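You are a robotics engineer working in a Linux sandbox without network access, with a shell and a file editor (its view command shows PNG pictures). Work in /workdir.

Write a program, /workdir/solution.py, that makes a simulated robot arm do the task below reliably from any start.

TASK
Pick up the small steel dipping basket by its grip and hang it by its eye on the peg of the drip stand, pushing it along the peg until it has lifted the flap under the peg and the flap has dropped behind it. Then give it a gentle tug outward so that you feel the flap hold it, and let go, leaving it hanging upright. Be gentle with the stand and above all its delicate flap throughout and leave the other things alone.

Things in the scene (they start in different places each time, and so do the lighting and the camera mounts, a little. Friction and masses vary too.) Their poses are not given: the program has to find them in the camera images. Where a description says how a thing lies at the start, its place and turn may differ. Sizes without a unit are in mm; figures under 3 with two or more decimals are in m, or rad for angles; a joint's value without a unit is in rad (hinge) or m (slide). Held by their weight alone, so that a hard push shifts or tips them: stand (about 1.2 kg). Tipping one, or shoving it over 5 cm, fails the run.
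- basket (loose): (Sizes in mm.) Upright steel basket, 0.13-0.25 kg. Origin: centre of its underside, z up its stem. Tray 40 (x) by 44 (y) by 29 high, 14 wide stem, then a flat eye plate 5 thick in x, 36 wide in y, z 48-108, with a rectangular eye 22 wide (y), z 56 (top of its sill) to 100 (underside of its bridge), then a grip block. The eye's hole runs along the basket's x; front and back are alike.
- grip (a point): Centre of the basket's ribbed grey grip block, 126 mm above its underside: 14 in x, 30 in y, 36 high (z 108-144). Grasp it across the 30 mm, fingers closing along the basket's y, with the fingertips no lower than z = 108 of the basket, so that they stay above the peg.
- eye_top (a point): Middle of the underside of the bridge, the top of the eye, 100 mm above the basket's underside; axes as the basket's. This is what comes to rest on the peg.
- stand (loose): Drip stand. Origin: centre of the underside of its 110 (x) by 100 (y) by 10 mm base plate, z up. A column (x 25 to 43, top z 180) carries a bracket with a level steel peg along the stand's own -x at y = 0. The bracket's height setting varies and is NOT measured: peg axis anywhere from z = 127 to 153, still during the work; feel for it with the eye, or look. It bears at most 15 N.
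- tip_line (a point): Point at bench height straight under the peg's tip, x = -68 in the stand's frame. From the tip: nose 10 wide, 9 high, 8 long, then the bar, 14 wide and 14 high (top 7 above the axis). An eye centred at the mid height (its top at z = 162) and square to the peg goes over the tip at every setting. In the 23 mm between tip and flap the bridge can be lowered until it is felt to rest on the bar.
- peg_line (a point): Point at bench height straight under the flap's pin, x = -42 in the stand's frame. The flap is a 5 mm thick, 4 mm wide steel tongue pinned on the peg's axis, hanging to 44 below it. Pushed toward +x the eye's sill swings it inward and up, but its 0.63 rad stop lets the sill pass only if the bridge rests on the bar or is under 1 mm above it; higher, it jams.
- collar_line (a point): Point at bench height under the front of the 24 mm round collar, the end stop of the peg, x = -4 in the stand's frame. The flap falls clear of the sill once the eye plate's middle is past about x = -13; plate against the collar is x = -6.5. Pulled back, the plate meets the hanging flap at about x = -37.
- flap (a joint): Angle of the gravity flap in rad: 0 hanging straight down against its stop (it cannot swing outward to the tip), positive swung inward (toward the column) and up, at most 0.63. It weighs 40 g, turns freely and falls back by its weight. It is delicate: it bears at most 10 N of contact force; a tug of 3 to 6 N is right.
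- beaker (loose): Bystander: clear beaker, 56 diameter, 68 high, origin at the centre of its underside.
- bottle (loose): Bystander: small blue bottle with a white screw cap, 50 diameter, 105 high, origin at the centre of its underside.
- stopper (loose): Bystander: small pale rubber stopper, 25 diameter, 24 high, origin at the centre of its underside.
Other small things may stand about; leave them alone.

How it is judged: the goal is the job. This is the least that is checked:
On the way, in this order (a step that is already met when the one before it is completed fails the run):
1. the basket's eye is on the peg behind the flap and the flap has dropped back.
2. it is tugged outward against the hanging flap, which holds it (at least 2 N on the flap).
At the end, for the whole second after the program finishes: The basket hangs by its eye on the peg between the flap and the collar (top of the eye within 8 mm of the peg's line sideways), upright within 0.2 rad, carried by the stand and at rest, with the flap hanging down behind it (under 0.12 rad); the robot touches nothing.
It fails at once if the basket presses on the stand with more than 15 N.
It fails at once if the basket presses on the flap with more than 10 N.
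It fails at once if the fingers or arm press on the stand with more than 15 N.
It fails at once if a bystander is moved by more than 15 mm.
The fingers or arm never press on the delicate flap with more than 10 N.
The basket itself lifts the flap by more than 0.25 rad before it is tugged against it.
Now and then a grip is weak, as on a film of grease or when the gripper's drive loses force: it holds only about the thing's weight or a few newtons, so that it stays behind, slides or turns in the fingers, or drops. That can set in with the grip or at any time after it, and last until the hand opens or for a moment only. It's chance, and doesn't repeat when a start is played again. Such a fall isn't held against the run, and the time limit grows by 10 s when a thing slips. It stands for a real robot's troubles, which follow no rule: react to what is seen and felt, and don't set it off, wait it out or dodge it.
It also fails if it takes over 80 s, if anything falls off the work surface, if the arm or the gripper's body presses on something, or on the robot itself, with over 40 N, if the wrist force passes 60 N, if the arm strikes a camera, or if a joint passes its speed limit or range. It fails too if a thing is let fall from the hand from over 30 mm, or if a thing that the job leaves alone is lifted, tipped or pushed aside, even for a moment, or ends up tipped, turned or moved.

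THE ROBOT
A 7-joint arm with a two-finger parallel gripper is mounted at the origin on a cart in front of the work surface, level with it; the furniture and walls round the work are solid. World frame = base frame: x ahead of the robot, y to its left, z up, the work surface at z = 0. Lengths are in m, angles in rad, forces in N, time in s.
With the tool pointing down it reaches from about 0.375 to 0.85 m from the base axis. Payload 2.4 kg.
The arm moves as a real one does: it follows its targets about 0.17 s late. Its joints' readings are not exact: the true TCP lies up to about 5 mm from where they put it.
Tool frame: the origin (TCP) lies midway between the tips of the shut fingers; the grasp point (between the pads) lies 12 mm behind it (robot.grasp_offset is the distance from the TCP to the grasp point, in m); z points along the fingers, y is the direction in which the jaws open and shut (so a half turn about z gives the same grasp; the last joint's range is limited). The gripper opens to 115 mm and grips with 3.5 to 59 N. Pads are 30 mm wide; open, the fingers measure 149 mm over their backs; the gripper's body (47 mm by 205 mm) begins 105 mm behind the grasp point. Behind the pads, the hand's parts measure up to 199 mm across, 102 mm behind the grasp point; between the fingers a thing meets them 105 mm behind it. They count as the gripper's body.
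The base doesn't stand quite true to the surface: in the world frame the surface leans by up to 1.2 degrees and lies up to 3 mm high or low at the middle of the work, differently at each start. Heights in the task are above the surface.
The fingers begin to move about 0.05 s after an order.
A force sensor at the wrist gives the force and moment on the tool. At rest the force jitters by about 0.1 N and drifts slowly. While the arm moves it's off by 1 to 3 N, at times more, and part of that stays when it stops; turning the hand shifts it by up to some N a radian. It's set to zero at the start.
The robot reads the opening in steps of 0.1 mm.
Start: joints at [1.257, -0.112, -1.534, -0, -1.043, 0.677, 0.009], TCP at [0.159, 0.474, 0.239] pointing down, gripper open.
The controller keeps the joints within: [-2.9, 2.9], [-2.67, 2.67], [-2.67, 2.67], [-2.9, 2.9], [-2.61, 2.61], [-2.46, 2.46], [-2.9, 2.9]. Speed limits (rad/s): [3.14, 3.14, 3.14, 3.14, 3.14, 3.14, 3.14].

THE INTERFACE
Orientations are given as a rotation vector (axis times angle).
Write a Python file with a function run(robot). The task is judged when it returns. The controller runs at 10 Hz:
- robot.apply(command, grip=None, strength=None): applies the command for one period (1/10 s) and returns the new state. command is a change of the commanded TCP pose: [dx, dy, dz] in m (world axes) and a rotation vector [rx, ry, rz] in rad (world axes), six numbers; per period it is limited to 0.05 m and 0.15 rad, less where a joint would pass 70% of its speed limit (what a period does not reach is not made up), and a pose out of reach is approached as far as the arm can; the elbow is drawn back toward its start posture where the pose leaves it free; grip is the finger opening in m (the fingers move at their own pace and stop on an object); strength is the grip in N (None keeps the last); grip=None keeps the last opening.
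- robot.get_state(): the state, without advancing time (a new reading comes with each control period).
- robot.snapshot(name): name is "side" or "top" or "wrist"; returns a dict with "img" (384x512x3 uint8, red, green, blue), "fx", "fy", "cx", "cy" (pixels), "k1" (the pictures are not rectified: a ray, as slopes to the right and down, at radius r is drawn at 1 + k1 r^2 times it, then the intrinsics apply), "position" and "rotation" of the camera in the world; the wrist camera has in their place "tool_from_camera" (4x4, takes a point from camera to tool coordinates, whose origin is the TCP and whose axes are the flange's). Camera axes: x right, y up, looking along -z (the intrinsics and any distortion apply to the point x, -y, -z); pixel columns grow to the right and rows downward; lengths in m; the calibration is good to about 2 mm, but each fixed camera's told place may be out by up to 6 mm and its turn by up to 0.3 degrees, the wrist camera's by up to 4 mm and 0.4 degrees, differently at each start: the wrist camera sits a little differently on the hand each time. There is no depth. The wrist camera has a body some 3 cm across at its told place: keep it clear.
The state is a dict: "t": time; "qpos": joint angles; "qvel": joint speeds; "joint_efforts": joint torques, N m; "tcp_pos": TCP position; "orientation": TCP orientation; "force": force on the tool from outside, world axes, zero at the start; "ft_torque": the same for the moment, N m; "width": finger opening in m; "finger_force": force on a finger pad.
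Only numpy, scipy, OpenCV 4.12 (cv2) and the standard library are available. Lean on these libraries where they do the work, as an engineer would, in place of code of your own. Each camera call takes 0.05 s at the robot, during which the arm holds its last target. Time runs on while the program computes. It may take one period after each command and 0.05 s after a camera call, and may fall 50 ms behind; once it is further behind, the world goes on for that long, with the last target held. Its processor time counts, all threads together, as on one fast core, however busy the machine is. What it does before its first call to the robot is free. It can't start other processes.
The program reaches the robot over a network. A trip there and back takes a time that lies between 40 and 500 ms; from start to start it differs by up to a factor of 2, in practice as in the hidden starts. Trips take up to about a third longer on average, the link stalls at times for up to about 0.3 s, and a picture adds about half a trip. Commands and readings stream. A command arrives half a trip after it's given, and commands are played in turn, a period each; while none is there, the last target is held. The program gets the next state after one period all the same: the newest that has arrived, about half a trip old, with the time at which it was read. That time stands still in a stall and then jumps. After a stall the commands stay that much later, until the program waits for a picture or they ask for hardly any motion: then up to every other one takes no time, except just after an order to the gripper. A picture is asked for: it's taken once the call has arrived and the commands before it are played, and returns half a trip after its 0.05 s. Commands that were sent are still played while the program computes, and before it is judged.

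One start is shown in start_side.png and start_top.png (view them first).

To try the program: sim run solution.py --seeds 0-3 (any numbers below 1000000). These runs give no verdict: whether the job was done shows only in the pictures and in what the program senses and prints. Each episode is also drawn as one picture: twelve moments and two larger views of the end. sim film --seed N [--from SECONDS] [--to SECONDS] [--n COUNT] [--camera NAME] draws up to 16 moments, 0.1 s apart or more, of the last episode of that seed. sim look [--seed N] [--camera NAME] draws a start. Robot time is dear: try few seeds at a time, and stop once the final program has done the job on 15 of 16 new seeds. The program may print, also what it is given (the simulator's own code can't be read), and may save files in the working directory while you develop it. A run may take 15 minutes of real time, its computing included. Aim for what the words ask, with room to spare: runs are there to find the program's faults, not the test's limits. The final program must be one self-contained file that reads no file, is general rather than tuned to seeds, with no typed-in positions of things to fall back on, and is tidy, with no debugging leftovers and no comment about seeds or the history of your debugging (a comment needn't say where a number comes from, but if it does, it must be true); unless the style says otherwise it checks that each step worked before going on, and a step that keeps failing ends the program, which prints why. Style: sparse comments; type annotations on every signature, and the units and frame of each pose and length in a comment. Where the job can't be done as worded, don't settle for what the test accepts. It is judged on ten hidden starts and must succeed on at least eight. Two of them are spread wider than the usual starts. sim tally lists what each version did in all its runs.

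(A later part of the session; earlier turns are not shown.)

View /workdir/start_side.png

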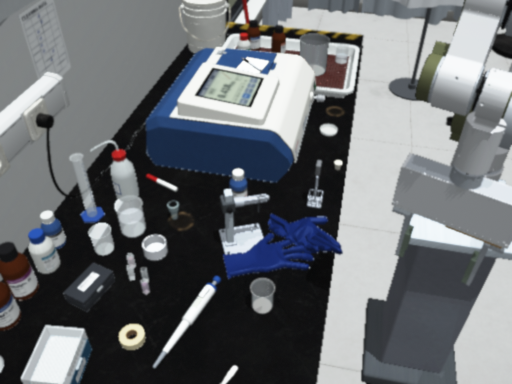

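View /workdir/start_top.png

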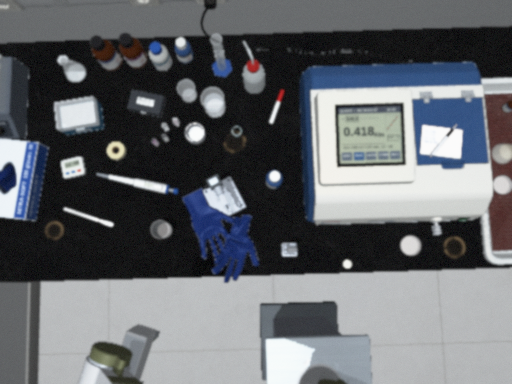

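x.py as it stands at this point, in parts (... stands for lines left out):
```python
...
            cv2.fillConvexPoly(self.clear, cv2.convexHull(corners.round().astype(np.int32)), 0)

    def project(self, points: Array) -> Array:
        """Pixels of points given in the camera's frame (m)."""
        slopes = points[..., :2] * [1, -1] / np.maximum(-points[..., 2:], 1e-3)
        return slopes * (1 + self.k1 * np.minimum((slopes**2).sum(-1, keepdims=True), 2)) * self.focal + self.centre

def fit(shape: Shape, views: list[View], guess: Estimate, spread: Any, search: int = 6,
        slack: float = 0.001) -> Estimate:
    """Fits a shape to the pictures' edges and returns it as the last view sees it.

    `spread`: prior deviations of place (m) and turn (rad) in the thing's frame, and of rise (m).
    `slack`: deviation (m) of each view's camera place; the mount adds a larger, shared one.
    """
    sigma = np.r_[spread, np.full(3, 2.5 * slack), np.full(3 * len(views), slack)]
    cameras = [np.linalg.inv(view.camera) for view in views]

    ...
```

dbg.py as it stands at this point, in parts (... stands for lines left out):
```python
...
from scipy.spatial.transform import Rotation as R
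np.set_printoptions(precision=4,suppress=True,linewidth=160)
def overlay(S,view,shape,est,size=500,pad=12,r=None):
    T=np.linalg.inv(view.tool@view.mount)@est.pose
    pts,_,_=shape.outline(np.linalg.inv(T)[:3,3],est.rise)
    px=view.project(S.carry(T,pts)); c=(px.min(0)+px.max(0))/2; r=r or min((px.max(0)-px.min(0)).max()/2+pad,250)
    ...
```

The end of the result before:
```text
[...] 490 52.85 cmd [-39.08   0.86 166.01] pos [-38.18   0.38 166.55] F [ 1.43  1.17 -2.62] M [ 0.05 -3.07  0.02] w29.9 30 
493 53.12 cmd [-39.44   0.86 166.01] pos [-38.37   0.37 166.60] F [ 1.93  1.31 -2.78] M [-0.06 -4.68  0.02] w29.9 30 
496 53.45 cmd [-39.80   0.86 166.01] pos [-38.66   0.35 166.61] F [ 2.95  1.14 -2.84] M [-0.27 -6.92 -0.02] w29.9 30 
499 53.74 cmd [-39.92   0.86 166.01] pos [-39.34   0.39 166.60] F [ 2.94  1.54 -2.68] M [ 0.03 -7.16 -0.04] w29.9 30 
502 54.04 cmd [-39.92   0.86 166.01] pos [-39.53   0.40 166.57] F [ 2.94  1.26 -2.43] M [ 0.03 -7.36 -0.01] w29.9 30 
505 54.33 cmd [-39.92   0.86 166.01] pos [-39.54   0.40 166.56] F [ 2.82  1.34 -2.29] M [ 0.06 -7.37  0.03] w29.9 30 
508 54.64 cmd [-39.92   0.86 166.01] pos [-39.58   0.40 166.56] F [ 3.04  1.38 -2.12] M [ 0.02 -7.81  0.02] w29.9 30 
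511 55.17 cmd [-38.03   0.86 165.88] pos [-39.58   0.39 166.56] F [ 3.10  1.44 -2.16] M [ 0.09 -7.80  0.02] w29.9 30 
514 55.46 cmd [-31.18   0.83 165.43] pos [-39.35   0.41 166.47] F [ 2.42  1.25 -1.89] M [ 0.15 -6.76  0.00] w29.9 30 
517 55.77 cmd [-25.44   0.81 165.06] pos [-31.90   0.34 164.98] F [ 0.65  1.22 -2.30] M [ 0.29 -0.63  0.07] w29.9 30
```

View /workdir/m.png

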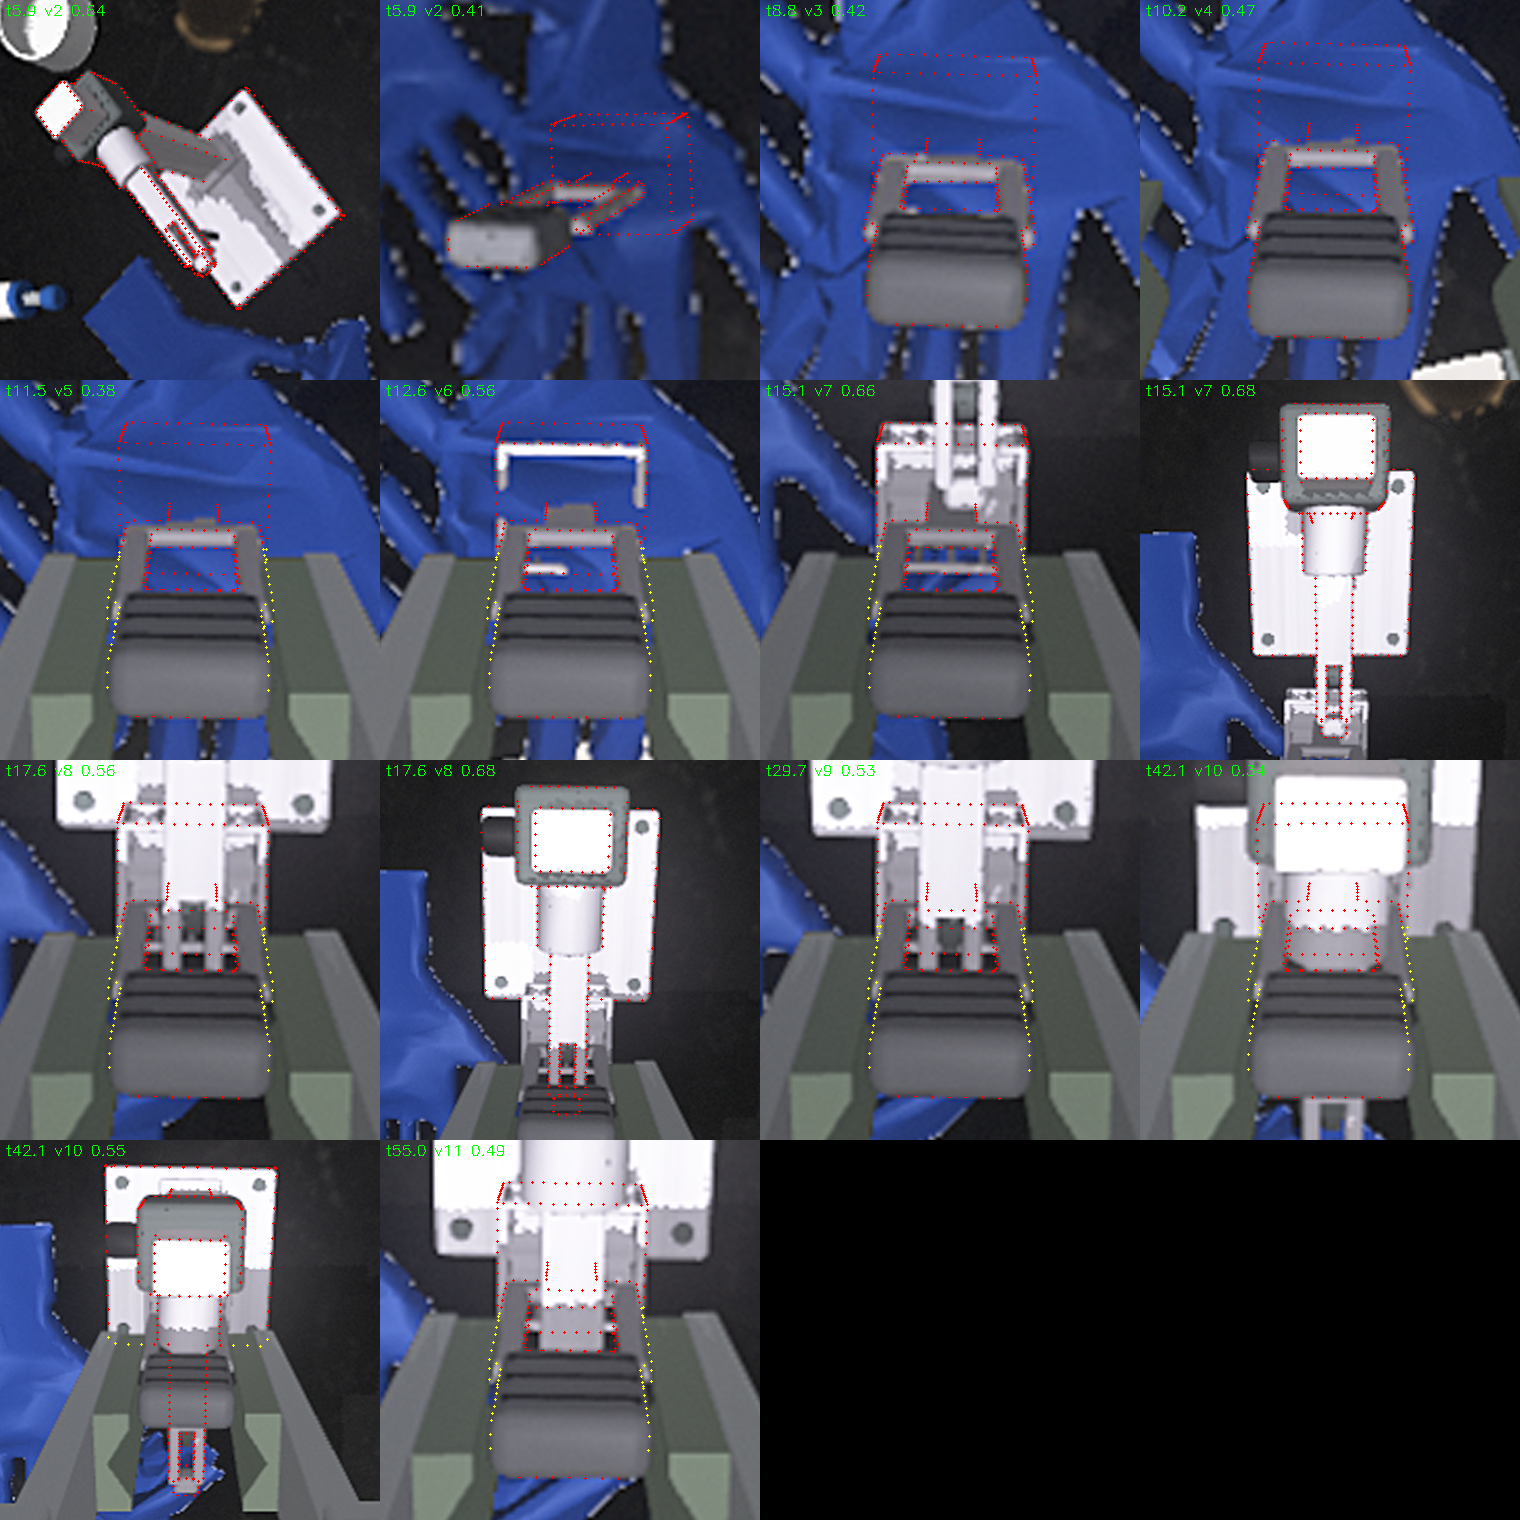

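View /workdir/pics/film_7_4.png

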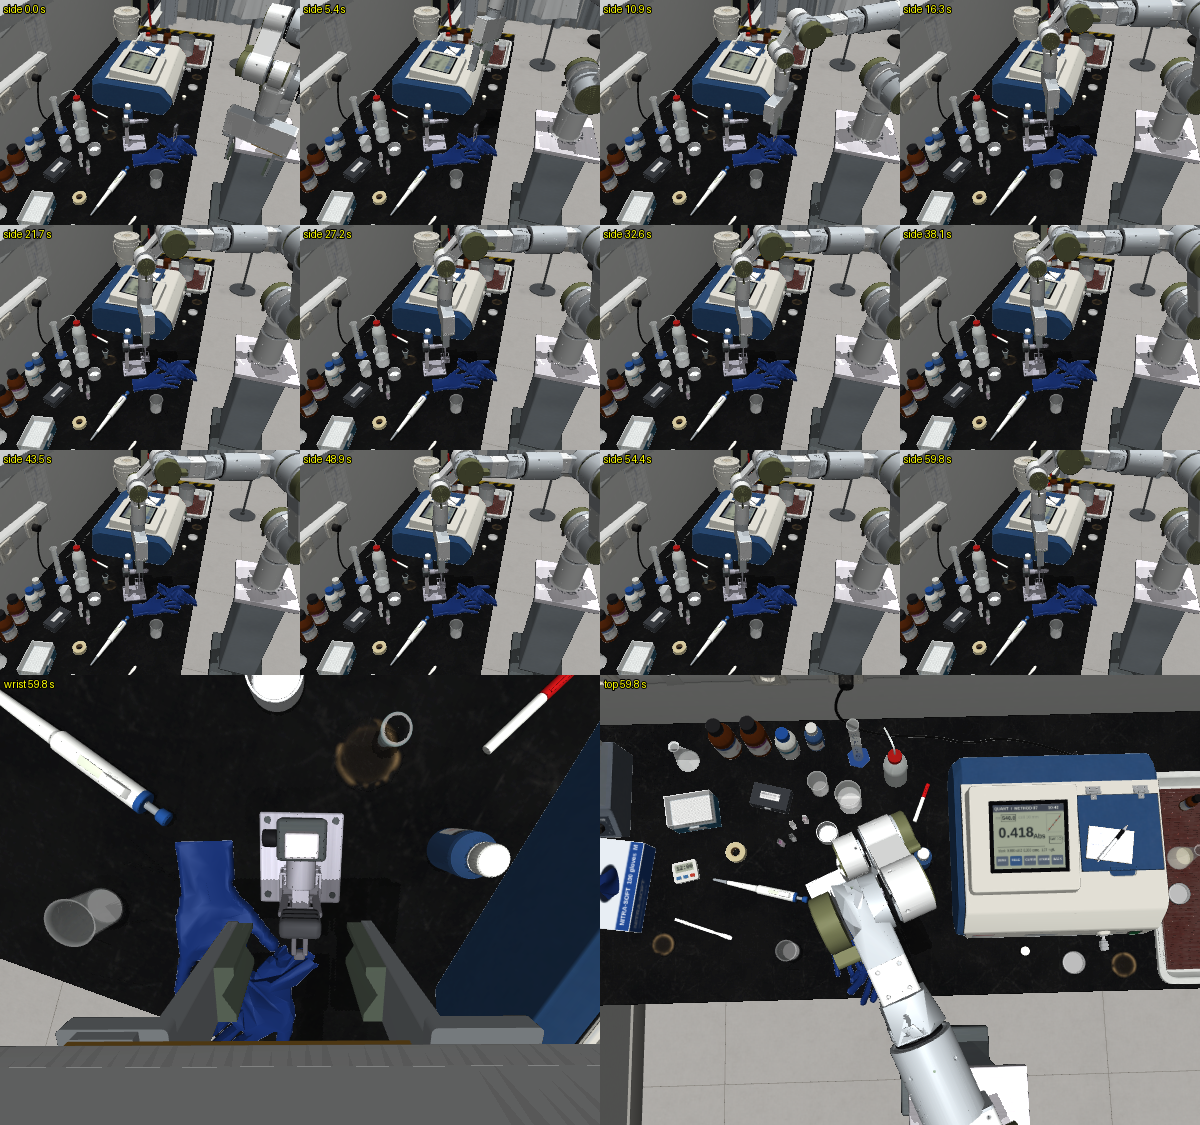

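```bash
cd /workdir; cat > solution.py <<'E'
"""Hangs the dipping basket behind the flap of the drip stand and tugs it to check that it holds.

Lengths are in m, angles in rad and forces in N unless noted; poses are 4x4 matrices.
Basket frame: the task's axes, with the origin at the top of the eye.
Peg frame: the stand's axes, with the origin at the height of the bar's top above the stand's origin.
"""
from __future__ import annotations

import itertools
from dataclasses import dataclass
from typing import Any, Callable

import cv2
import numpy as np
from numpy.linalg import inv, norm
from scipy.optimize import least_squares
from scipy.spatial.transform import Rotation

Array = np.ndarray
MM = 1e-3
PERIOD = 0.1  # s

EYE_HEIGHT = 0.100  # m, top of the eye above the basket's underside
BAR_HEIGHT = 0.147  # m, top of the bar above the stand's underside at the middle setting
TCP_ABOVE_EYE = 0.016  # m, along the basket's z
OPENING = 0.058  # m
STRENGTH = 50.0  # N

# Places of the top of the eye along x of the peg frame, m.
X_STAGE = -0.092
X_TIP = -0.068
X_TOUCH = -0.050
X_FLAP_HIGH = -0.027
X_DEEP = -0.0098
X_FLAP = -0.037
X_REST = -0.022
# Heights of the top of the eye above the bar, m.
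THREAD_GAP = 0.008
SEARCH_GAP = 0.003
GLIDE_GAP = 0.0005

TUG_FORCE = 3.2  # N
ATTEMPTS = 4


class Setback(Exception):
    """A step went wrong in a way that a fresh grip may cure."""


class Failure(Exception):
    """The job cannot go on."""


# ---------------------------------------------------------------- geometry

def transform(position: Any, rotvec: Any = (0.0, 0.0, 0.0)) -> Array:
    """Pose from a position (m) and a rotation vector (rad)."""
    pose = np.eye(4)
    pose[:3, :3] = cv2.Rodrigues(np.array(rotvec, float))[0]
    pose[:3, 3] = position
    return pose


def rotvec_of(pose: Array) -> Array:
    return Rotation.from_matrix(pose[:3, :3]).as_rotvec()


def carry(pose: Array, points: Any) -> Array:
    return np.asarray(points) @ pose[:3, :3].T + pose[:3, 3]


def unit(vectors: Array) -> Array:
    return vectors / (norm(vectors, axis=-1, keepdims=True) + 1e-12)


def heading_of(pose: Array) -> float:
    return float(np.arctan2(pose[1, 0], pose[0, 0]))


def pointing_down(position: Any) -> Array:
    """Tool pose (m) with the fingers along -z and the camera on the +x side of the parent frame."""
    return transform(position, [0, np.pi, 0])


# ---------------------------------------------------------------- vision

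class Shape:
    """A union of boxes with rounded edges, kept as samples along those edges."""

    def __init__(self, origin: float, boxes: list[tuple[float, ...]]) -> None:
        """`origin`: height (m) of the shape's frame above its underside.

        Each box: x0, x1, y0, y1, z0, z1 (mm, from the centre of the underside), edge radius (mm),
        and 1 if the bracket's setting shifts it relative to the shape's frame.
        """
        table = np.array(boxes, float)
        self.origin = origin
        self.low, self.high = (table[:, i:6:2] * MM - [0, 0, origin] for i in (0, 1))
        self.radii, self.shifts = table[:, 6] * MM, table[:, 7]
        rows = []
        for box, axis, s1, s2 in itertools.product(range(len(table)), range(3), (-1, 1), (-1, 1)):
            along, n1, n2 = np.roll(np.eye(3), -axis, axis=0) * [[1], [s1], [s2]]
            half, radius = (self.high[box] - self.low[box]) / 2, self.radii[box]
            cylinder = radius >= half.min()
            if cylinder and axis != 0:
                continue
            reach = half[axis] - (0 if cylinder else radius)
            count = int(np.clip(round(2 * reach / 0.003), 1, 12))
            middle = self.low[box] + half + (n1 + n2) * (half - radius)
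            for step in (np.arange(count) + 0.5) / count * 2 - 1:
                rows.append(np.r_[middle + along * step * reach, along, n1, n2, radius, self.shifts[box]])
        edges = np.array(rows)
        flush = np.zeros(len(edges), bool)
        for sign in (-1, 1):
            probe = (edges[:, :3] + sign * 2e-4 * (edges[:, 6:9] - edges[:, 9:12]))[:, None]
            inside = ((probe > self.low) & (probe < self.high)).all(2)
            flush |= (inside & (edges[:, 13:] == self.shifts)).any(1) & (edges[:, 12] == 0)
        self.edges = edges[~flush]

    def outline(self, eye: Array, setting: float) -> tuple[Array, Array, Array]:
        """Edge points (m, shape's frame) seen from `eye`, their directions, and their shift flags."""
        points, along, n1, n2, radius, shifts = np.split(self.edges, [3, 6, 9, 12, 13], axis=1)
        points = points - shifts * [0, 0, setting]
        sight = eye - points
        facing = ((sight * n1).sum(1) > 0).astype(int) + ((sight * n2).sum(1) > 0)
        rim = unit(np.cross(sight, along))
        points = points + radius * rim * np.sign((rim * (n1 + n2)).sum(1, keepdims=True))
        keep = (facing == 1) | ((facing == 2) & (radius[:, 0] == 0))
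        points, along, shifts = points[keep], along[keep], shifts[keep]
        lowered = self.shifts[:, None] * [0, 0, setting]
        inset = 1e-4 + 0.35 * self.radii[:, None]
        sight = (eye - points)[:, None] + 1e-9
        t0 = (self.low - lowered + inset - points[:, None]) / sight
        t1 = (self.high - lowered - inset - points[:, None]) / sight
        enter, leave = np.minimum(t0, t1).max(2), np.maximum(t0, t1).min(2)
        seen = ~((enter < leave) & (leave > 0)).any(1)
        return points[seen], along[seen], shifts[seen]


BASKET = Shape(EYE_HEIGHT, [
    (-7, 7, -15, 15, 108, 144, 4, 0),  # grip
    (-2.5, 2.5, 11, 18, 48, 108, 0, 0),  # posts
    (-2.5, 2.5, -18, -11, 48, 108, 0, 0),
    (-2.5, 2.5, -11, 11, 100, 108, 0, 0),  # bridge
    (-2.5, 2.5, -11, 11, 48, 56, 0, 0),  # sill
    (-2.5, 2.5, -7, 7, 29, 48, 0, 0),  # stem
    (-20, 20, -22, 22, 0, 29, 0, 0),  # tray
])
STAND = Shape(BAR_HEIGHT, [
    (-55, 55, -50, 50, 0, 10, 0, 1),  # base plate
    (25, 43, -11, 11, 10, 180, 0, 1),  # column
    (19.5, 51, -18, 18, 124, 156, 3, 0),  # bracket
    (-4, 19.5, -12, 12, 128, 152, 12, 0),  # collar
    (-38.5, -4, -7, 7, 133, 147, 0, 0),  # bar
    (-60, -38.5, 3, 7, 133, 147, 0, 0),  # cheeks of the flap's slot
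    (-60, -38.5, -7, -3, 133, 147, 0, 0),
    (-68, -60, -5, 5, 135.5, 144.5, 0, 0),  # nose
])


@dataclass
class Estimate:
    pose: Array  # m, world frame
    setting: float = 0.0  # m, the bracket above its middle setting
    score: float = 0.0  # share of the shape's visible edges found in the pictures


class View:
    """A wrist picture, with the tool's pose (m, world frame) and finger opening (m) at the time."""

    def __init__(self, shot: dict[str, Any], tool: Array, width: float) -> None:
        mount = np.array(shot["tool_from_camera"])
        self.tool, self.camera = tool, tool @ mount
        self.focal = np.array([shot["fx"], shot["fy"]])
        self.centre = np.array([shot["cx"], shot["cy"]])
        self.k1 = shot["k1"]
        self.rgb = shot["img"]
        # In the darkest channel steel stands out from both the black bench and blue things.
        self.grey = self.rgb.min(axis=2).astype(np.float32)
        tone = cv2.GaussianBlur(np.sqrt(self.grey), (0, 0), 0.6)
        self.gradient = np.dstack([cv2.Scharr(tone, -1, *order, scale=1 / 32) for order in ((1, 0), (0, 1))])
        self.clear = np.zeros(self.grey.shape, np.uint8)
        self.clear[3:-3, 3:-3] = 1
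        # The fingers and the gripper's body: ranges of x, y and z (m, tool frame).
        hand = [((-0.017, 0.017), (s * (width / 2 - 0.002), s * (width / 2 + 0.02)), (-0.11, 0.002)) for s in (-1, 1)]
        for box in [*hand, ((-0.027, 0.027), (-0.11, 0.11), (-0.15, -0.115))]:
            corners = self.project(carry(inv(mount), list(itertools.product(*box))))
            cv2.fillConvexPoly(self.clear, cv2.convexHull(corners.round().astype(np.int32)), 0)

    def project(self, points: Array) -> Array:
        """Pixels of points given in the camera's frame (m)."""
        slopes = points[..., :2] * [1, -1] / np.maximum(-points[..., 2:], MM)
        squared = np.minimum((slopes**2).sum(-1, keepdims=True), 2)
        return slopes * (1 + self.k1 * squared) * self.focal + self.centre

    def steel(self) -> Array:
        """How likely each pixel is to show steel rather than the bench, from 0 to 1."""
        smooth = cv2.GaussianBlur(self.grey, (0, 0), 0.8)
        bench = np.minimum(cv2.morphologyEx(smooth, cv2.MORPH_OPEN, np.ones((45, 45))), 45)
        blue = self.rgb[..., 2] > 1.5 * self.grey + 10
        return np.clip((smooth - bench - 8) / 16, 0, 1) * ~blue


def sample(image: Array, pixels: Array) -> Array:
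    return cv2.remap(image, pixels.astype(np.float32), None, cv2.INTER_LINEAR)


def match_edges(view: View, shape: Shape, seen: Array, setting: float, reach: float, search: int) -> list[Array]:
    """Pairs each visible edge point with an edge of the picture within `reach` pixels across it.

    `seen` is the shape's pose (m) in the camera's frame. The outline is first shifted as a whole,
    by up to `search` pixels, to where it covers the most edges.
    """
    points, along, shifts = shape.outline(inv(seen)[:3, 3], setting)
    pixels = view.project(carry(seen, points))
    tangent = view.project(carry(seen, points + along * MM)) - pixels
    normal = unit(tangent)[:, ::-1] * [1, -1]
    usable = sample(view.clear, pixels[:, None])[:, 0] > 0
    importance = usable * np.sqrt(np.minimum(norm(tangent, axis=1), 1))

    def contrast(steps: Array) -> Array:
        gradient = sample(view.gradient, pixels[:, None] + steps)
        across = gradient[..., 0] * normal[:, :1] + gradient[..., 1] * normal[:, 1:]
        return across * (np.abs(across) > 0.9 * np.hypot(gradient[..., 0], gradient[..., 1]))

    if search:
        moves = np.mgrid[-search:search + 1, -search:search + 1].reshape(2, -1).T
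        cover = importance @ np.sqrt(np.minimum(np.abs(contrast(moves)), 1.5))
        pixels = pixels + moves[np.argmax((cover + 1) * (1 - 0.1 * (moves**2).sum(1) / search**2))]
    offsets = np.arange(-reach - 0.5, reach + 0.6, 0.5)
    signed = contrast(offsets[:, None] * normal[:, None])
    profile = np.abs(signed)
    inner = profile[:, 1:-1]
    peaks = (inner >= profile[:, :-2]) & (inner > profile[:, 2:]) & (inner > 0.2)
    merit = peaks * np.sqrt(inner) * np.exp(-((offsets[1:-1] / reach) ** 2))
    rows, best, found = np.arange(len(merit)), merit.argmax(1) + 1, peaks.any(1)
    before, at, after = (profile[rows, best + i] for i in (-1, 0, 1))
    offset = offsets[best] + 0.25 * (before - after) / np.minimum(before - 2 * at + after, -1e-6)
    offset = np.where(found, offset, reach)
    weight = found * importance * np.minimum(at / 0.8, 1) / np.hypot(1, offset / (0.4 * reach))
    target = pixels + offset[:, None] * normal
    to_bright = normal * np.sign(signed[rows, best])[:, None]
    return [a[usable] for a in (points + shifts * [0, 0, setting], shifts, to_bright, target, weight, offset)]


def fit(shape: Shape, views: list[View], guess: Estimate, spread: Any, search: int = 6) -> Estimate:
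    """Fits a shape to the pictures' edges and returns it as the last view sees it.

    `spread`: prior deviations of place (mm) and turn (mrad) in the shape's frame, and of the setting (mm).
    The other unknowns are how far bright areas bleed (pixels) and, with several views, the error
    in the camera's place (m) that they share and each one's own.
    """
    slack = MM * (len(views) > 1)
    sigma = np.r_[np.array(spread) * MM, 0.3, np.full(3, 2.5 * slack), np.full(3 * len(views), slack)]
    cameras = [inv(view.camera) for view in views]

    def unpack(x: Array) -> tuple[list[Array], float, float]:
        x = x * sigma
        pose = guess.pose @ transform(x[:3], x[3:6])
        seen = [camera @ pose for camera in cameras]
        for one, own_error in zip(seen, x[11:].reshape(-1, 3)):
            one[:3, 3] += x[8:11] + own_error
        return seen, guess.setting + x[6], x[7]

    def match(x: Array, reach: float, shift: int) -> list[list[Array]]:
        seen, setting, _ = unpack(x)
        return [match_edges(view, shape, pose, setting, reach, shift) for view, pose in zip(views, seen)]

    def residuals(x: Array, matches: list[list[Array]]) -> Array:
        seen, setting, bleed = unpack(x)
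        parts = [x]
        for view, pose, (points, shifts, to_bright, target, weight, _) in zip(views, seen, matches):
            miss = view.project(carry(pose, points - shifts * [0, 0, setting])) - target
            parts.append(((miss * to_bright).sum(1) - bleed) * weight)
        return np.concatenate(parts)

    x = np.zeros(len(sigma))
    for reach, shift in ((3.5, search), (3.0, search // 2), (2.5, 0), (2.0, 0), (1.5, 0)):
        x = least_squares(residuals, x, args=(match(x, reach, shift),), max_nfev=2, x_scale=100.0).x
    points, *_, offsets = (np.concatenate(column) for column in zip(*match(x, 2.0, 0)))
    # Parts near the bench are often hidden by things lying about, so they count for less.
    counts = np.where(points[:, 2] + shape.origin > 0.045, 1.0, 0.3)
    score = counts @ np.exp(-offsets**2) / max(counts.sum(), 30)
    seen, setting, _ = unpack(x)
    return Estimate(views[-1].camera @ seen[-1], setting, float(score))


def propose(shape: Shape, views: list[View], centre: Array, levels: list[list[float]], turn: float) -> list[Estimate]:
    """Likely upright poses on the bench, from matching the shape's sections to the views' visual hull.

    `centre` (m, world frame) is the middle of the area searched, `levels` are groups of heights (m)
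    above the bench, and `turn` (rad) is the range of headings.
    """
    cell, radius = 0.0025, 36
    grid = np.dstack(np.meshgrid(np.arange(-0.3, 0.3, cell), np.arange(-0.4, 0.4, cell))) + centre[:2]
    patch = np.dstack(np.meshgrid(*[np.arange(-radius, radius + 1) * cell] * 2))
    masks = [view.steel() for view in views]

    def at_height(places: Array, z: float) -> Array:
        return np.dstack([places, np.full(places.shape[:2], z)])

    def hull(z: float) -> Array:
        pixels = [view.project(carry(inv(view.camera), at_height(grid, z))) for view in views]
        clear = np.array([sample(view.clear, where) for view, where in zip(views, pixels)])
        steel = np.array([sample(mask, where) for mask, where in zip(masks, pixels)])
        return (np.where(clear, steel, 1).min(0) * (clear.sum(0) >= 2)).astype(np.float32)

    def section(z: float) -> Array:
        points = at_height(patch, z - shape.origin)[:, :, None]
        inside = ((points >= shape.low) & (points <= shape.high)).all(3).any(2)
        gap = cv2.distanceTransform((~inside).astype(np.uint8), cv2.DIST_L2, 3) * cell
        ring = (gap > 0.004) & (gap < 0.014)
        return (inside / inside.sum() - 1.4 * ring / ring.sum()).astype(np.float32)

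    layers = [(np.max([hull(z) for z in group], axis=0), section(float(np.mean(group)))) for group in levels]
    headings = np.arange(0, turn, np.pi / 18)
    scores = []
    for heading in headings:
        spin = cv2.getRotationMatrix2D((radius, radius), -np.degrees(heading), 1)
        scores.append(sum(cv2.filter2D(solid, -1, cv2.warpAffine(kernel, spin, kernel.shape))
                          for solid, kernel in layers))
    top, which = np.max(scores, axis=0), np.argmax(scores, axis=0)
    proposals = []
    for _ in range(10):
        column, row = cv2.minMaxLoc(top)[3]
        proposals.append(Estimate(transform([*grid[row, column], shape.origin], [0, 0, headings[which[row, column]]])))
        cv2.circle(top, (column, row), 8, -9, -1)
    return proposals


def best_fit(shape: Shape, views: list[View], guesses: list[Estimate], spread: Any, search: int) -> Estimate:
    best = Estimate(np.eye(4))
    for guess in guesses:
        best = max(best, fit(shape, views, guess, spread, search), key=lambda estimate: estimate.score)
        if best.score > 0.55:
            break
    return best


def find_stand(views: list[View], centre: Array) -> Estimate:
    guesses = propose(STAND, views, centre, [[0.17], [0.13, 0.14, 0.15]], 2 * np.pi)
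    rough = best_fit(STAND, views, guesses[:5], [10, 10, 12, 12, 12, 200, 12], 4)
    return fit(STAND, views, rough, [5, 5, 8, 12, 12, 50, 8], 4)


def find_basket(views: list[View], centre: Array) -> Estimate:
    guesses = propose(BASKET, views, centre, [[0.135], [0.118], [0.104], [0.052]], np.pi)
    turned = [Estimate(guess.pose @ transform([0, 0, 0], [0, 0, angle])) for guess in guesses[:4] for angle in (-1, 1)]
    return best_fit(BASKET, views, guesses + turned, [10, 10, 5, 12, 12, 300, 0], 4)


# ---------------------------------------------------------------- motion

class Arm:
    """Streams TCP poses (m, world frame) and watches the grip while something is held."""

    def __init__(self, robot: Any) -> None:
        self.robot = robot
        self.state = robot.get_state()
        self.target = self.pose
        self.fresh = True
        self.holding = False

    @property
    def pose(self) -> Array:
        return transform(self.state["tcp_pos"], self.state["orientation"])

    def has_basket(self) -> bool:
        return 0.024 < self.state["width"] < 0.034

    def step(self, target: Array | None = None, **gripper: float) -> None:
        target = self.target if target is None else target
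        command = np.r_[target[:3, 3] - self.target[:3, 3], rotvec_of(target @ inv(self.target))]
        state = self.robot.apply(command, **gripper)
        self.fresh = state["t"] > self.state["t"]
        self.state, self.target = state, target
        if self.holding and not self.has_basket():
            raise Setback("the basket left the fingers")
        if self.holding and state["finger_force"] < 0.3 * STRENGTH:
            raise Setback("the grip lost its force")

    def wait(self, periods: int) -> None:
        for _ in range(periods):
            self.step()

    def mean_force(self, periods: int) -> Array:
        """Force on the tool (N, world axes), averaged while standing still."""
        readings = []
        for _ in range(periods):
            self.step()
            readings.append(self.state["force"])
        return np.mean(readings, axis=0)

    def move(self, goal: Array, speed: float, watch: Callable[[], None] = lambda: None) -> None:
        """Straight, eased move at a mean `speed` (m/s), calling `watch` after each period."""
        start = self.target
        shift, turn = goal[:3, 3] - start[:3, 3], rotvec_of(goal @ inv(start))
        periods = int(max(norm(shift) / speed, norm(turn) / 0.9) / PERIOD) + 2
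        for u in np.arange(1, periods + 1) / periods:
            u = u * u * (3 - 2 * u)
            target = transform([0, 0, 0], u * turn) @ start
            target[:3, 3] = start[:3, 3] + u * shift
            self.step(target)
            watch()

    def set_fingers(self, width: float) -> None:
        """Opens or shuts the fingers to `width` (m) and waits until they have stopped."""
        self.holding = False
        self.step(grip=width, strength=STRENGTH)
        for _ in range(20):
            self.step()
            if abs(self.state["width"] - width) < 0.003 or (width == 0 and self.state["finger_force"] > STRENGTH / 2):
                break

    def look(self) -> View:
        self.wait(3)
        shot = self.robot.snapshot("wrist")
        for _ in range(8):
            self.step()
            if np.abs(self.state["qvel"]).max() < 0.01:
                break
        return View(shot, self.pose, self.state["width"])


class Job:
    def __init__(self, robot: Any) -> None:
        self.arm = Arm(robot)
        shot = robot.snapshot("top")
        top = transform(shot["position"], shot["rotation"])
        self.centre = top[:3, 3] - top[:3, 2] * top[2, 3] / top[2, 2]  # m, world: where the top camera aims
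        self.views = self.survey()
        self.stand = find_stand(self.views, self.centre)
        self.basket = find_basket(self.views, self.centre)
        if min(self.stand.score, self.basket.score) < 0.35:
            self.views += self.survey(0.8)
            self.stand = find_stand(self.views, self.centre)
            self.basket = find_basket(self.views, self.centre)
        if min(self.stand.score, self.basket.score) < 0.3:
            raise Failure("the stand and the basket could not both be found")
        self.basket_views = list(self.views)
        self.bench = self.basket.pose[2, 3] - EYE_HEIGHT  # m, world z
        self.held = inv(pointing_down([0, 0, TCP_ABOVE_EYE]))  # m, the basket in the tool frame
        self.threaded = False
        self.bar: float | None = None  # m, z in the peg frame at which the eye was felt to rest

    def survey(self, heading: float = -0.3) -> list[View]:
        views = []
        # Camera places and aims (m, world axes, from the centre of the work), and the hand's headings.
        for place, aim, turn in (([-0.10, 0.22, 0.57], [0.03, 0.07, 0.1], 0.6 - heading),
                                 ([0.04, 0.06, 0.59], [0.0, 0.03, 0.1], heading),
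                                 ([-0.10, -0.10, 0.57], [0.0, 0.03, 0.1], heading)):
            tilt = Rotation.align_vectors([np.subtract(aim, place)], [[0, 0, -1]])[0].as_rotvec()
            camera = transform(self.centre + place, tilt) @ transform([0, 0, 0], [0, 0, turn])
            self.arm.move(camera @ pointing_down([-0.083, 0, -0.19]), 0.25)
            views.append(self.arm.look())
            self.arm.target = self.arm.pose
        return views

    # -- the held basket in the peg frame

    def eye(self) -> Array:
        """Measured place of the top of the eye (m, peg frame)."""
        return (inv(self.stand.pose) @ self.arm.pose @ self.held)[:3, 3]

    def commanded_eye(self) -> Array:
        """Commanded place of the top of the eye (m, peg frame)."""
        return (inv(self.stand.pose) @ self.arm.target @ self.held)[:3, 3]

    def tool_for(self, eye: Any) -> Array:
        """Tool pose (m, world frame) that puts the basket square to the peg at `eye` (m, peg frame)."""
        return self.stand.pose @ transform(eye) @ inv(self.held)

    def nudge(self, shift: Any) -> None:
        """One period's shift (m, peg frame's axes); none while the readings stall."""
        self.arm.step(transform(self.stand.pose[:3, :3] @ shift * self.arm.fresh) @ self.arm.target)

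    def load(self, zero: Array) -> Array:
        """Force on the basket (N, peg frame's axes) beyond the reading `zero` (N, world axes)."""
        return (self.arm.state["force"] - zero) @ self.stand.pose[:3, :3]

    def see_held(self, view: View) -> Estimate:
        """The basket as it lies between the pads, which let it slide along its z and turn about its y."""
        return fit(BASKET, [view], Estimate(view.tool @ self.held), [0.7, 0.5, 8, 5, 60, 10, 0], 8)

    def check_grip(self) -> View:
        view = self.arm.look()
        seen = self.see_held(view)
        slip = inv(view.tool @ self.held) @ seen.pose
        print(f"DBG grip t={self.arm.state['t']:.1f}", slip[:3, 3] * 1e3, rotvec_of(slip), round(seen.score, 2))
        if seen.score < 0.25 or norm(slip[:3, 3]) > 0.003 or norm(rotvec_of(slip)) > 0.04:
            raise Setback("the basket shifted in the fingers")
        return view

    # -- steps

    def approach(self) -> None:
        """Hovers over the basket on the bench and measures it closely."""
        if self.basket.pose[:3, 0] @ self.stand.pose[:3, 0] < 0:
            self.basket.pose = self.basket.pose @ transform([0, 0, 0], [0, 0, np.pi])
        self.arm.step(grip=OPENING)
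        for _ in range(2):
            expected = self.basket.pose
            self.arm.move(expected @ pointing_down([0, 0, 0.07]), 0.2)
            view = self.arm.look()
            self.basket = fit(BASKET, [*self.basket_views, view], self.basket, [5, 5, 5, 10, 10, 100, 0], 8)
            if norm(rotvec_of(inv(expected) @ self.basket.pose)) < 0.2:
                break
        if self.basket.score < 0.3:
            raise Setback("the basket is not where it was seen")
        self.views.append(view)
        self.bench = self.basket.pose[2, 3] - EYE_HEIGHT

    def grasp(self) -> None:
        arm, zero = self.arm, self.arm.state["force"]

        def watch() -> None:
            if norm(arm.state["force"] - zero) > 8:
                raise Setback("the fingers met something on the way to the grip")

        arm.move(self.basket.pose @ pointing_down([0, self.held[1, 3] * -1, TCP_ABOVE_EYE]), 0.06, watch)
        arm.wait(2)
        arm.set_fingers(0.0)
        arm.holding = True
        view = arm.look()
        seen = fit(BASKET, [view], self.basket, [2, 3, 0.3, 15, 15, 50, 0])
        self.held = inv(view.tool) @ seen.pose
        print(f"DBG held t={arm.state['t']:.1f}", self.held[:3, 3] * 1e3, rotvec_of(self.held @ pointing_down([0, 0, 0])), round(seen.score, 2), arm.state["width"])
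        if seen.score < 0.25:
            raise Setback("the basket is not seen between the fingers")

    def bring_to_peg(self) -> None:
        x, y, z = self.commanded_eye()
        self.arm.move(transform([0, 0, THREAD_GAP - z]) @ self.arm.target, 0.06)
        self.check_grip()
        if x > X_STAGE:
            self.arm.move(self.tool_for([X_STAGE - 0.005, y, THREAD_GAP]), 0.09)
        for _ in range(3):
            self.arm.move(self.tool_for([X_STAGE, 0, THREAD_GAP]), 0.09)
            view = self.check_grip()
            self.stand = fit(STAND, [*self.views, view], self.stand, [5, 5, 5, 10, 10, 50, 5], 8)
            print(f"DBG stand t={self.arm.state['t']:.1f}", self.eye() * 1e3, rotvec_of(self.stand.pose), round(self.stand.setting, 4), round(self.stand.score, 2))
            if self.stand.score > 0.35 and abs(self.eye()[1]) < 0.006:
                return
        raise Failure("the eye could not be lined up with the peg")

    def thread(self) -> None:
        arm = self.arm
        arm.move(self.tool_for([X_TIP - 0.012, 0, THREAD_GAP]), 0.03)
        zero = arm.mean_force(3)

        def watch() -> None:
            self.threaded = self.eye()[0] > X_TIP + 0.008
            if norm(self.load(zero)[:2]) > 2.5:
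                raise Setback("the eye caught on the peg")

        arm.move(self.tool_for([X_TOUCH, 0, THREAD_GAP]), 0.014, watch)
        self.threaded = True
        self.bar = None

    def feel_for_bar(self) -> None:
        """Lowers the bridge onto the bar, notes the height and lifts off at once."""
        zero = self.arm.mean_force(3)
        while self.commanded_eye()[2] > -0.012:
            self.nudge([0, 0, -PERIOD * (0.003 if self.commanded_eye()[2] > SEARCH_GAP else 0.0014)])
            if self.load(zero)[2] > 0.9:
                self.bar = self.eye()[2]
                print(f"DBG touch t={self.arm.state['t']:.1f} i={len(self.arm.robot.log)}", self.eye() * 1e3, self.load(zero))
                self.nudge([0, 0, self.bar + 0.0012 - self.commanded_eye()[2]])
                return
        raise Setback("the bar was not felt under the bridge")

    def pin_peg_frame(self) -> None:
        """Measures the peg again, now that its height under the eye is known."""
        view = self.check_grip()
        pinned = Estimate(self.stand.pose @ transform([0, 0, self.bar]), self.stand.setting)
        seen = fit(STAND, [view], pinned, [3, 2, 0.01, 0.1, 0.1, 15, 4], 5)
        if seen.score < 0.3:
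            raise Setback("the stand is not where it was seen")
        print("DBG pin", (inv(pinned.pose) @ seen.pose)[:3, 3] * 1e3, rotvec_of(inv(pinned.pose) @ seen.pose), round(seen.score, 2))
        self.stand, self.bar = seen, 0.0

    def glide(self, goal: float, speed: float, zero: Array, limit: float) -> bool:
        """Slides along the peg to x = `goal` (m, peg frame) at `speed` (m/s), just clear of the bar.

        Stops early, and returns True, if a force of `limit` (N) opposes the motion.
        """
        direction = np.sign(goal - self.commanded_eye()[0])
        while (left := direction * (goal - self.commanded_eye()[0])) > 1e-5:
            load, (_, y, z) = self.load(zero), self.eye()
            if -direction * load[0] > limit or load[2] < -5:
                return True
            # Pressed on the bar the joints' friction builds large forces, so the eye backs away from it.
            if load[2] > 0.8:
                self.bar = max(self.bar, min(z, 0.002))
            if load[2] < -1.2:
                self.bar = max(self.bar - 5e-5, -0.001)
            climb = 0.15 * (self.bar + GLIDE_GAP - z) + 2e-5 * max(load[2] - 2, 0)
            sideways = -0.05 * y + 5e-5 * load[1] * (abs(load[1]) > 1)
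            self.nudge([direction * min(left, speed * PERIOD), *np.clip([sideways, climb], -1.5e-4, 2.5e-4)])
        return False

    def push_past_flap(self) -> None:
        zero = self.arm.mean_force(3)
        start = self.commanded_eye()[0]
        jammed = start < X_FLAP_HIGH and self.glide(X_FLAP_HIGH, 0.007, zero, 2.5)
        jammed = jammed or self.glide(X_DEEP, 0.004, zero, 2.0)
        print(f"DBG pushed t={self.arm.state['t']:.1f} i={len(self.arm.robot.log)}", jammed, self.eye() * 1e3, self.load(zero), self.bar)
        if jammed and self.eye()[0] < X_DEEP - 0.003:
            self.glide(X_TOUCH, 0.01, zero, 2.5)
            raise Setback("the sill jammed on the flap")
        if not jammed:
            self.arm.wait(7)

    def tug(self) -> None:
        zero = self.arm.mean_force(2)
        self.glide(X_FLAP + 0.004, 0.008, zero, 1.5)
        held = self.glide(X_FLAP - 0.008, 0.0015, zero, TUG_FORCE)
        place = self.eye()[0]
        pull = (self.arm.mean_force(3) - zero) @ self.stand.pose[:3, 0]
        print(f"DBG tug t={self.arm.state['t']:.1f} i={len(self.arm.robot.log)}", held, self.eye() * 1e3, pull)
        self.glide(X_REST, 0.01, zero, 2.5)
        if not held or pull < 2.5 or place > X_FLAP + 0.005:
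            raise Setback("the flap was not felt to hold the basket")
        print(f"The flap held a tug of {pull:.1f} N.")

    def let_go(self) -> None:
        """Opens the hand over the supported basket, rises clear of it and measures where it is."""
        arm = self.arm
        arm.set_fingers(OPENING)
        expected = arm.pose @ self.held
        arm.move(transform([0, 0, 0.05]) @ arm.target, 0.08)
        view = arm.look()
        self.basket_views = []
        on_bench = transform([*expected[:2, 3], self.bench + EYE_HEIGHT], [0, 0, heading_of(expected)])
        self.basket = fit(BASKET, [view], Estimate(on_bench), [10, 10, 1, 12, 12, 200, 0], 16)
        x, y, _ = (inv(self.stand.pose) @ expected)[:3, 3]
        if x > X_TIP - 0.005 and abs(y) < 0.01:
            on_peg = self.stand.pose @ transform([x, y, 0])
            self.basket = fit(BASKET, [view], Estimate(on_peg), [5, 2, 0.3 if self.bar is not None else 3, 10, 30, 50, 0], 8)
            self.threaded = self.basket.score > 0.25
        print(f"DBG let go t={arm.state['t']:.1f}", (inv(self.stand.pose) @ self.basket.pose)[:3, 3] * 1e3, rotvec_of(inv(self.stand.pose) @ self.basket.pose), round(self.basket.score, 2))

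    def hangs_well(self) -> bool:
        hanging = inv(self.stand.pose) @ self.basket.pose
        x, y, _ = hanging[:3, 3]
        return self.threaded and X_FLAP < x < 0 and abs(y) < 0.007 and hanging[2, 2] > np.cos(0.15)

    def recover(self) -> None:
        """Rests the basket on the peg or the bench, lets go of it and finds it again."""
        arm = self.arm
        arm.holding = False
        view = arm.look()
        if arm.has_basket():
            self.held = inv(view.tool) @ self.see_held(view).pose
            if not self.threaded:
                self.set_down()
            elif self.eye()[2] > (self.bar or 0.0) + 0.003:
                self.feel_for_bar()
        self.let_go()
        if self.basket.score < 0.45 and not self.threaded:
            self.basket_views = self.survey()
            self.basket = find_basket(self.basket_views, self.centre)
            if self.basket.score < 0.35:
                raise Failure("the basket is no longer found standing upright")

    def set_down(self) -> None:
        arm = self.arm
        x, y, z = self.commanded_eye()
        if x > X_STAGE and abs(y) < 0.02:
            arm.move(self.tool_for([X_STAGE - 0.005, y, z]), 0.04)
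        basket = arm.target @ self.held
        upright = transform([*basket[:2, 3], self.bench + EYE_HEIGHT + 0.004], [0, 0, heading_of(basket)])
        arm.move(upright @ inv(self.held), 0.05)
        zero = arm.mean_force(3)
        for _ in range(20):
            self.nudge([0, 0, -0.004 * PERIOD])
            if self.load(zero)[2] > 1.2:
                break

    def attempt(self) -> None:
        if self.threaded:
            self.grasp()
            self.stand.pose = self.stand.pose @ transform([0, 0, self.eye()[2]])
            self.bar = 0.0
            self.nudge([0, 0, 0.001])
        else:
            self.approach()
            self.grasp()
            self.bring_to_peg()
            self.thread()
            self.feel_for_bar()
        self.pin_peg_frame()
        self.push_past_flap()
        self.tug()
        self.let_go()
        if not self.hangs_well():
            raise Setback("the basket is not seen hanging behind the flap")


def run(robot: Any) -> None:
    cv2.setNumThreads(1)
    try:
        job = Job(robot)
        for _ in range(ATTEMPTS):
            try:
                job.attempt()
                print("The basket hangs behind the flap.")
                return
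            except Setback as setback:
                print(f"Setback at {job.arm.state['t']:.1f} s: {setback}.")
                job.recover()
        raise Failure(f"still no success after {ATTEMPTS} attempts")
    except (Failure, Setback) as reason:
        print(f"Stopped: {reason}.")
E
sed -i 's/e.rise/e.setting/g; s/guess.rise/guess.setting/' rec.py; sed -i 's/est.rise/est.setting/; s/e.rise/e.setting/; s/view.tool@view.mount/view.camera/' dbg.py
cat > t5.py <<'E'
from dbg import *; import solution as S,sys,glob,time
cv2.setNumThreads(1)
for f in sorted(glob.glob('d/r_*.pkl')):
    D=pickle.load(open(f,'rb')); V=[S.View(*v) for v in D['views'][:3]]; t=time.time()
    print(f,show(S.find_stand(V,np.array([.58,.175,0]))),'|',show(S.find_basket(V,np.array([.58,.175,0]))),round(time.time()-t,2))
E
python3 t5.py
cat > go.sh <<'E'
cat solution.py rec.py > x.py; sim run x.py --seeds $1 | grep -v 'drawn, picture'
E
bash go.sh 1-2
```

```text
d/r_2174238.pkl [638.5624 277.274  136.1818] [-0.0087 -0.0187  0.6838] rise -8.3 score 0.60 | [432.1653 169.4235  95.7305] [-0.0069 -0.0115  0.6122] rise 0.0 score 0.53 1.46
d/r_2174244.pkl [510.5848 252.1638 161.9695] [0.0133 0.0097 0.5681] rise 13.5 score 0.66 | [440.7694 126.0023 103.5538] [0.0036 0.0102 0.0695] rise 0.0 score 0.62 0.69
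d/r_2174246.pkl [569.1034 243.4834 133.8866] [ 0.0123 -0.009   0.5146] rise -9.2 score 0.70 | [444.5529  82.0848  98.1649] [ 0.007  -0.007   0.7105] rise 0.0 score 0.63 0.7
d/r_992404.pkl [632.6987 268.6473 147.852 ] [-0.0023  0.0114  0.4098] rise 4.4 score 0.70 | [440.2395 237.2854  99.05  ] [ 0.0021 -0.0065  2.9239] rise 0.0 score 0.55 1.4
seed 1: ran (68.97 s, 0.66 s of it while the program computed)
  peaks (forces smoothed over 0.04 s; joint_speed as a share of its limit): {'wrist_N': 17.56, 'joint_speed': 0.49}
  printed:
    DBG held t=12.3 [-0.1654  2.2187 14.4686] [ 0.0035 -0.0053  0.0019] 0.68 0.029744
    DBG grip t=14.1 [-0.0737  0.041  -0.1902] [-0.0009 -0.0011  0.0006] 0.7
    DBG grip t=16.5 [-0.006  -0.0248 -0.0539] [-0.001  -0.0015  0.0007] 0.67
    DBG stand t=16.5 [-90.9876  -1.7401   5.1381] [-0.0002  0.0146  0.718 ] 0.012 0.6
    DBG touch t=25.9 i=235 [-50.2677  -0.2817  -4.2141] [0.336  0.0755 1.1127]
    DBG grip t=26.6 [-0.39   -0.0363 -0.21  ] [-0.0007 -0.0007 -0.0001] 0.5
    DBG pin [-0.3853 -1.6499  0.0001] [ 0.      0.     -0.0029] 0.5
    DBG pushed t=27.6 i=249 True [-49.4403   1.2408  -0.3986] [-3.6     0.6119 13.2505] 0.0
    Setback at 28.1 s: the sill jammed on the flap.
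    DBG let go t=30.6 [-47.0949   0.7914  -0.0141] [-0.0007  0.      0.0027] 0.61
    DBG held t=32.9 [ 0.3782  2.409  14.5453] [-0.0033 -0.0074 -0.0023] 0.51 0.029744
    DBG grip t=33.6 [-0.4403 -0.0139 -1.1796] [ 0.0002 -0.002  -0.0001] 0.5
    DBG pin [ 0.1091 -0.0867  0.0001] [ 0.      0.     -0.0012] 0.46
    DBG pushed t=34.9 i=313 True [-44.4781   0.543    0.643 ] [ 0.7262 -0.6132 -5.0188] -0.00030000000000000003
    Setback at 34.9 s: the sill jammed on the flap.
    DBG let go t=37.4 [-41.3136   0.288   -0.0127] [-0.0007  0.007   0.0091] 0.55
    DBG held t=39.7 [ 0.3731  2.5917 14.5528] [-0.0012 -0.0072  0.0026] 0.48 0.029744
    DBG grip t=40.4 [-0.4335  0.0075 -1.1041] [-0.0002 -0.0042  0.0006] 0.47
    DBG pin [-0.0828 -0.1071  0.0001] [ 0.      0.     -0.0022] 0.39
    DBG pushed t=41.6 i=372 True [-38.956   -0.2028   0.3978] [ 0.2897 -0.9955 -5.3922] -0.00025
    Setback at 41.6 s: the sill jammed on the flap.
    DBG let go t=44.2 [-34.9475  -0.1358  -0.0109] [ 0.0003 -0.0009  0.0112] 0.53
    DBG held t=46.5 [ 0.558   2.8347 14.4903] [ 0.0008  0.0025 -0.0111] 0.45 0.029744
    DBG grip t=47.2 [-0.311  -0.0046 -0.8506] [-0.0001 -0.0004 -0.0001] 0.47
    DBG pin [-0.0178 -0.0444  0.    ] [0.     0.     0.0007] 0.36
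    DBG pushed t=53.1 i=478 False [-11.273    0.0545   0.6273] [ 0.2218 -0.4633 -4.0781] -0.0005538849486243277
    DBG tug t=63.5 i=582 True [-42.9484   0.0772   0.4299] 2.673705781198927
    The flap held a tug of 2.7 N.
    DBG let go t=67.6 [-22.6654  -0.1735  -0.0119] [-0.002   0.0129  0.0118] 0.52
    The basket hangs behind the flap.
    saved d/r_992404.pkl
seed 2: ran (66.58 s, 1.54 s of it while the program computed)
  peaks (forces smoothed over 0.04 s; joint_speed as a share of its limit): {'wrist_N': 21.41, 'joint_speed': 0.48}
  printed:
    DBG held t=12.5 [ 0.8245  0.367  14.6776] [ 0.003  -0.0023  0.0497] 0.41 0.030602
    DBG grip t=14.1 [-0.0024  0.1176 -2.3085] [ 0.0004 -0.0082 -0.0062] 0.39
    DBG grip t=16.6 [-0.2344  0.1595  7.8302] [0.0011 0.0279 0.0011] 0.39
    Setback at 16.6 s: the basket shifted in the fingers.
    DBG let go t=20.8 [-89.9362  -0.1221 -44.2109] [-0.0035  0.009  -0.1614] 0.48
    DBG held t=24.2 [ 0.6475 -0.3001 14.7813] [-0.0131 -0.011  -0.0088] 0.4 0.029744
    DBG grip t=26.0 [-0.3524 -0.0701 -0.1199] [ 0.0008 -0.0022 -0.0006] 0.57
    DBG grip t=27.0 [-0.2189 -0.0545  0.0022] [ 0.0005 -0.0023  0.0002] 0.59
    DBG stand t=27.0 [-93.7566   1.0666   5.0673] [ 0.0063 -0.0074  0.4076] 0.0054 0.62
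    DBG touch t=35.2 i=306 [-50.015   -0.2982  -2.0185] [-0.081  -0.2467  1.0651]
    DBG grip t=35.9 [-0.3293 -0.0271  0.2616] [0.0003 0.005  0.0002] 0.41
    DBG pin [0.1243 0.3439 0.0001] [-0.     -0.      0.0037] 0.47
    DBG pushed t=36.7 i=319 True [-49.8701  -0.461   -0.3252] [-3.2545 -0.0832 13.0012] 0.0
    Setback at 37.1 s: the sill jammed on the flap.
    DBG let go t=39.6 [-48.2384  -0.9475  -0.0123] [-0.0014 -0.0148 -0.0131] 0.53
    DBG held t=41.9 [ 2.3896 -1.0256 14.8263] [-0.0076 -0.0055 -0.0039] 0.49 0.029744
    DBG grip t=42.6 [-0.1781 -0.0364 -0.3579] [ 0.0006 -0.0016 -0.0002] 0.49
    DBG pin [-0.069   0.0144  0.0001] [-0.    -0.    -0.003] 0.45
    DBG pushed t=50.7 i=451 False [-11.3486  -0.0906   0.0244] [-1.0186 -0.3874  2.1739] 3.0474962740051695e-05
    DBG tug t=61.1 i=555 True [-42.3755  -0.0241   0.3887] 3.005753099222087
    The flap held a tug of 3.0 N.
    DBG let go t=65.2 [-19.3723  -0.5561  -0.0275] [-0.0051 -0.0121 -0.0138] 0.47
    The basket hangs behind the flap.
    saved d/r_992404.pkl
2 run
```

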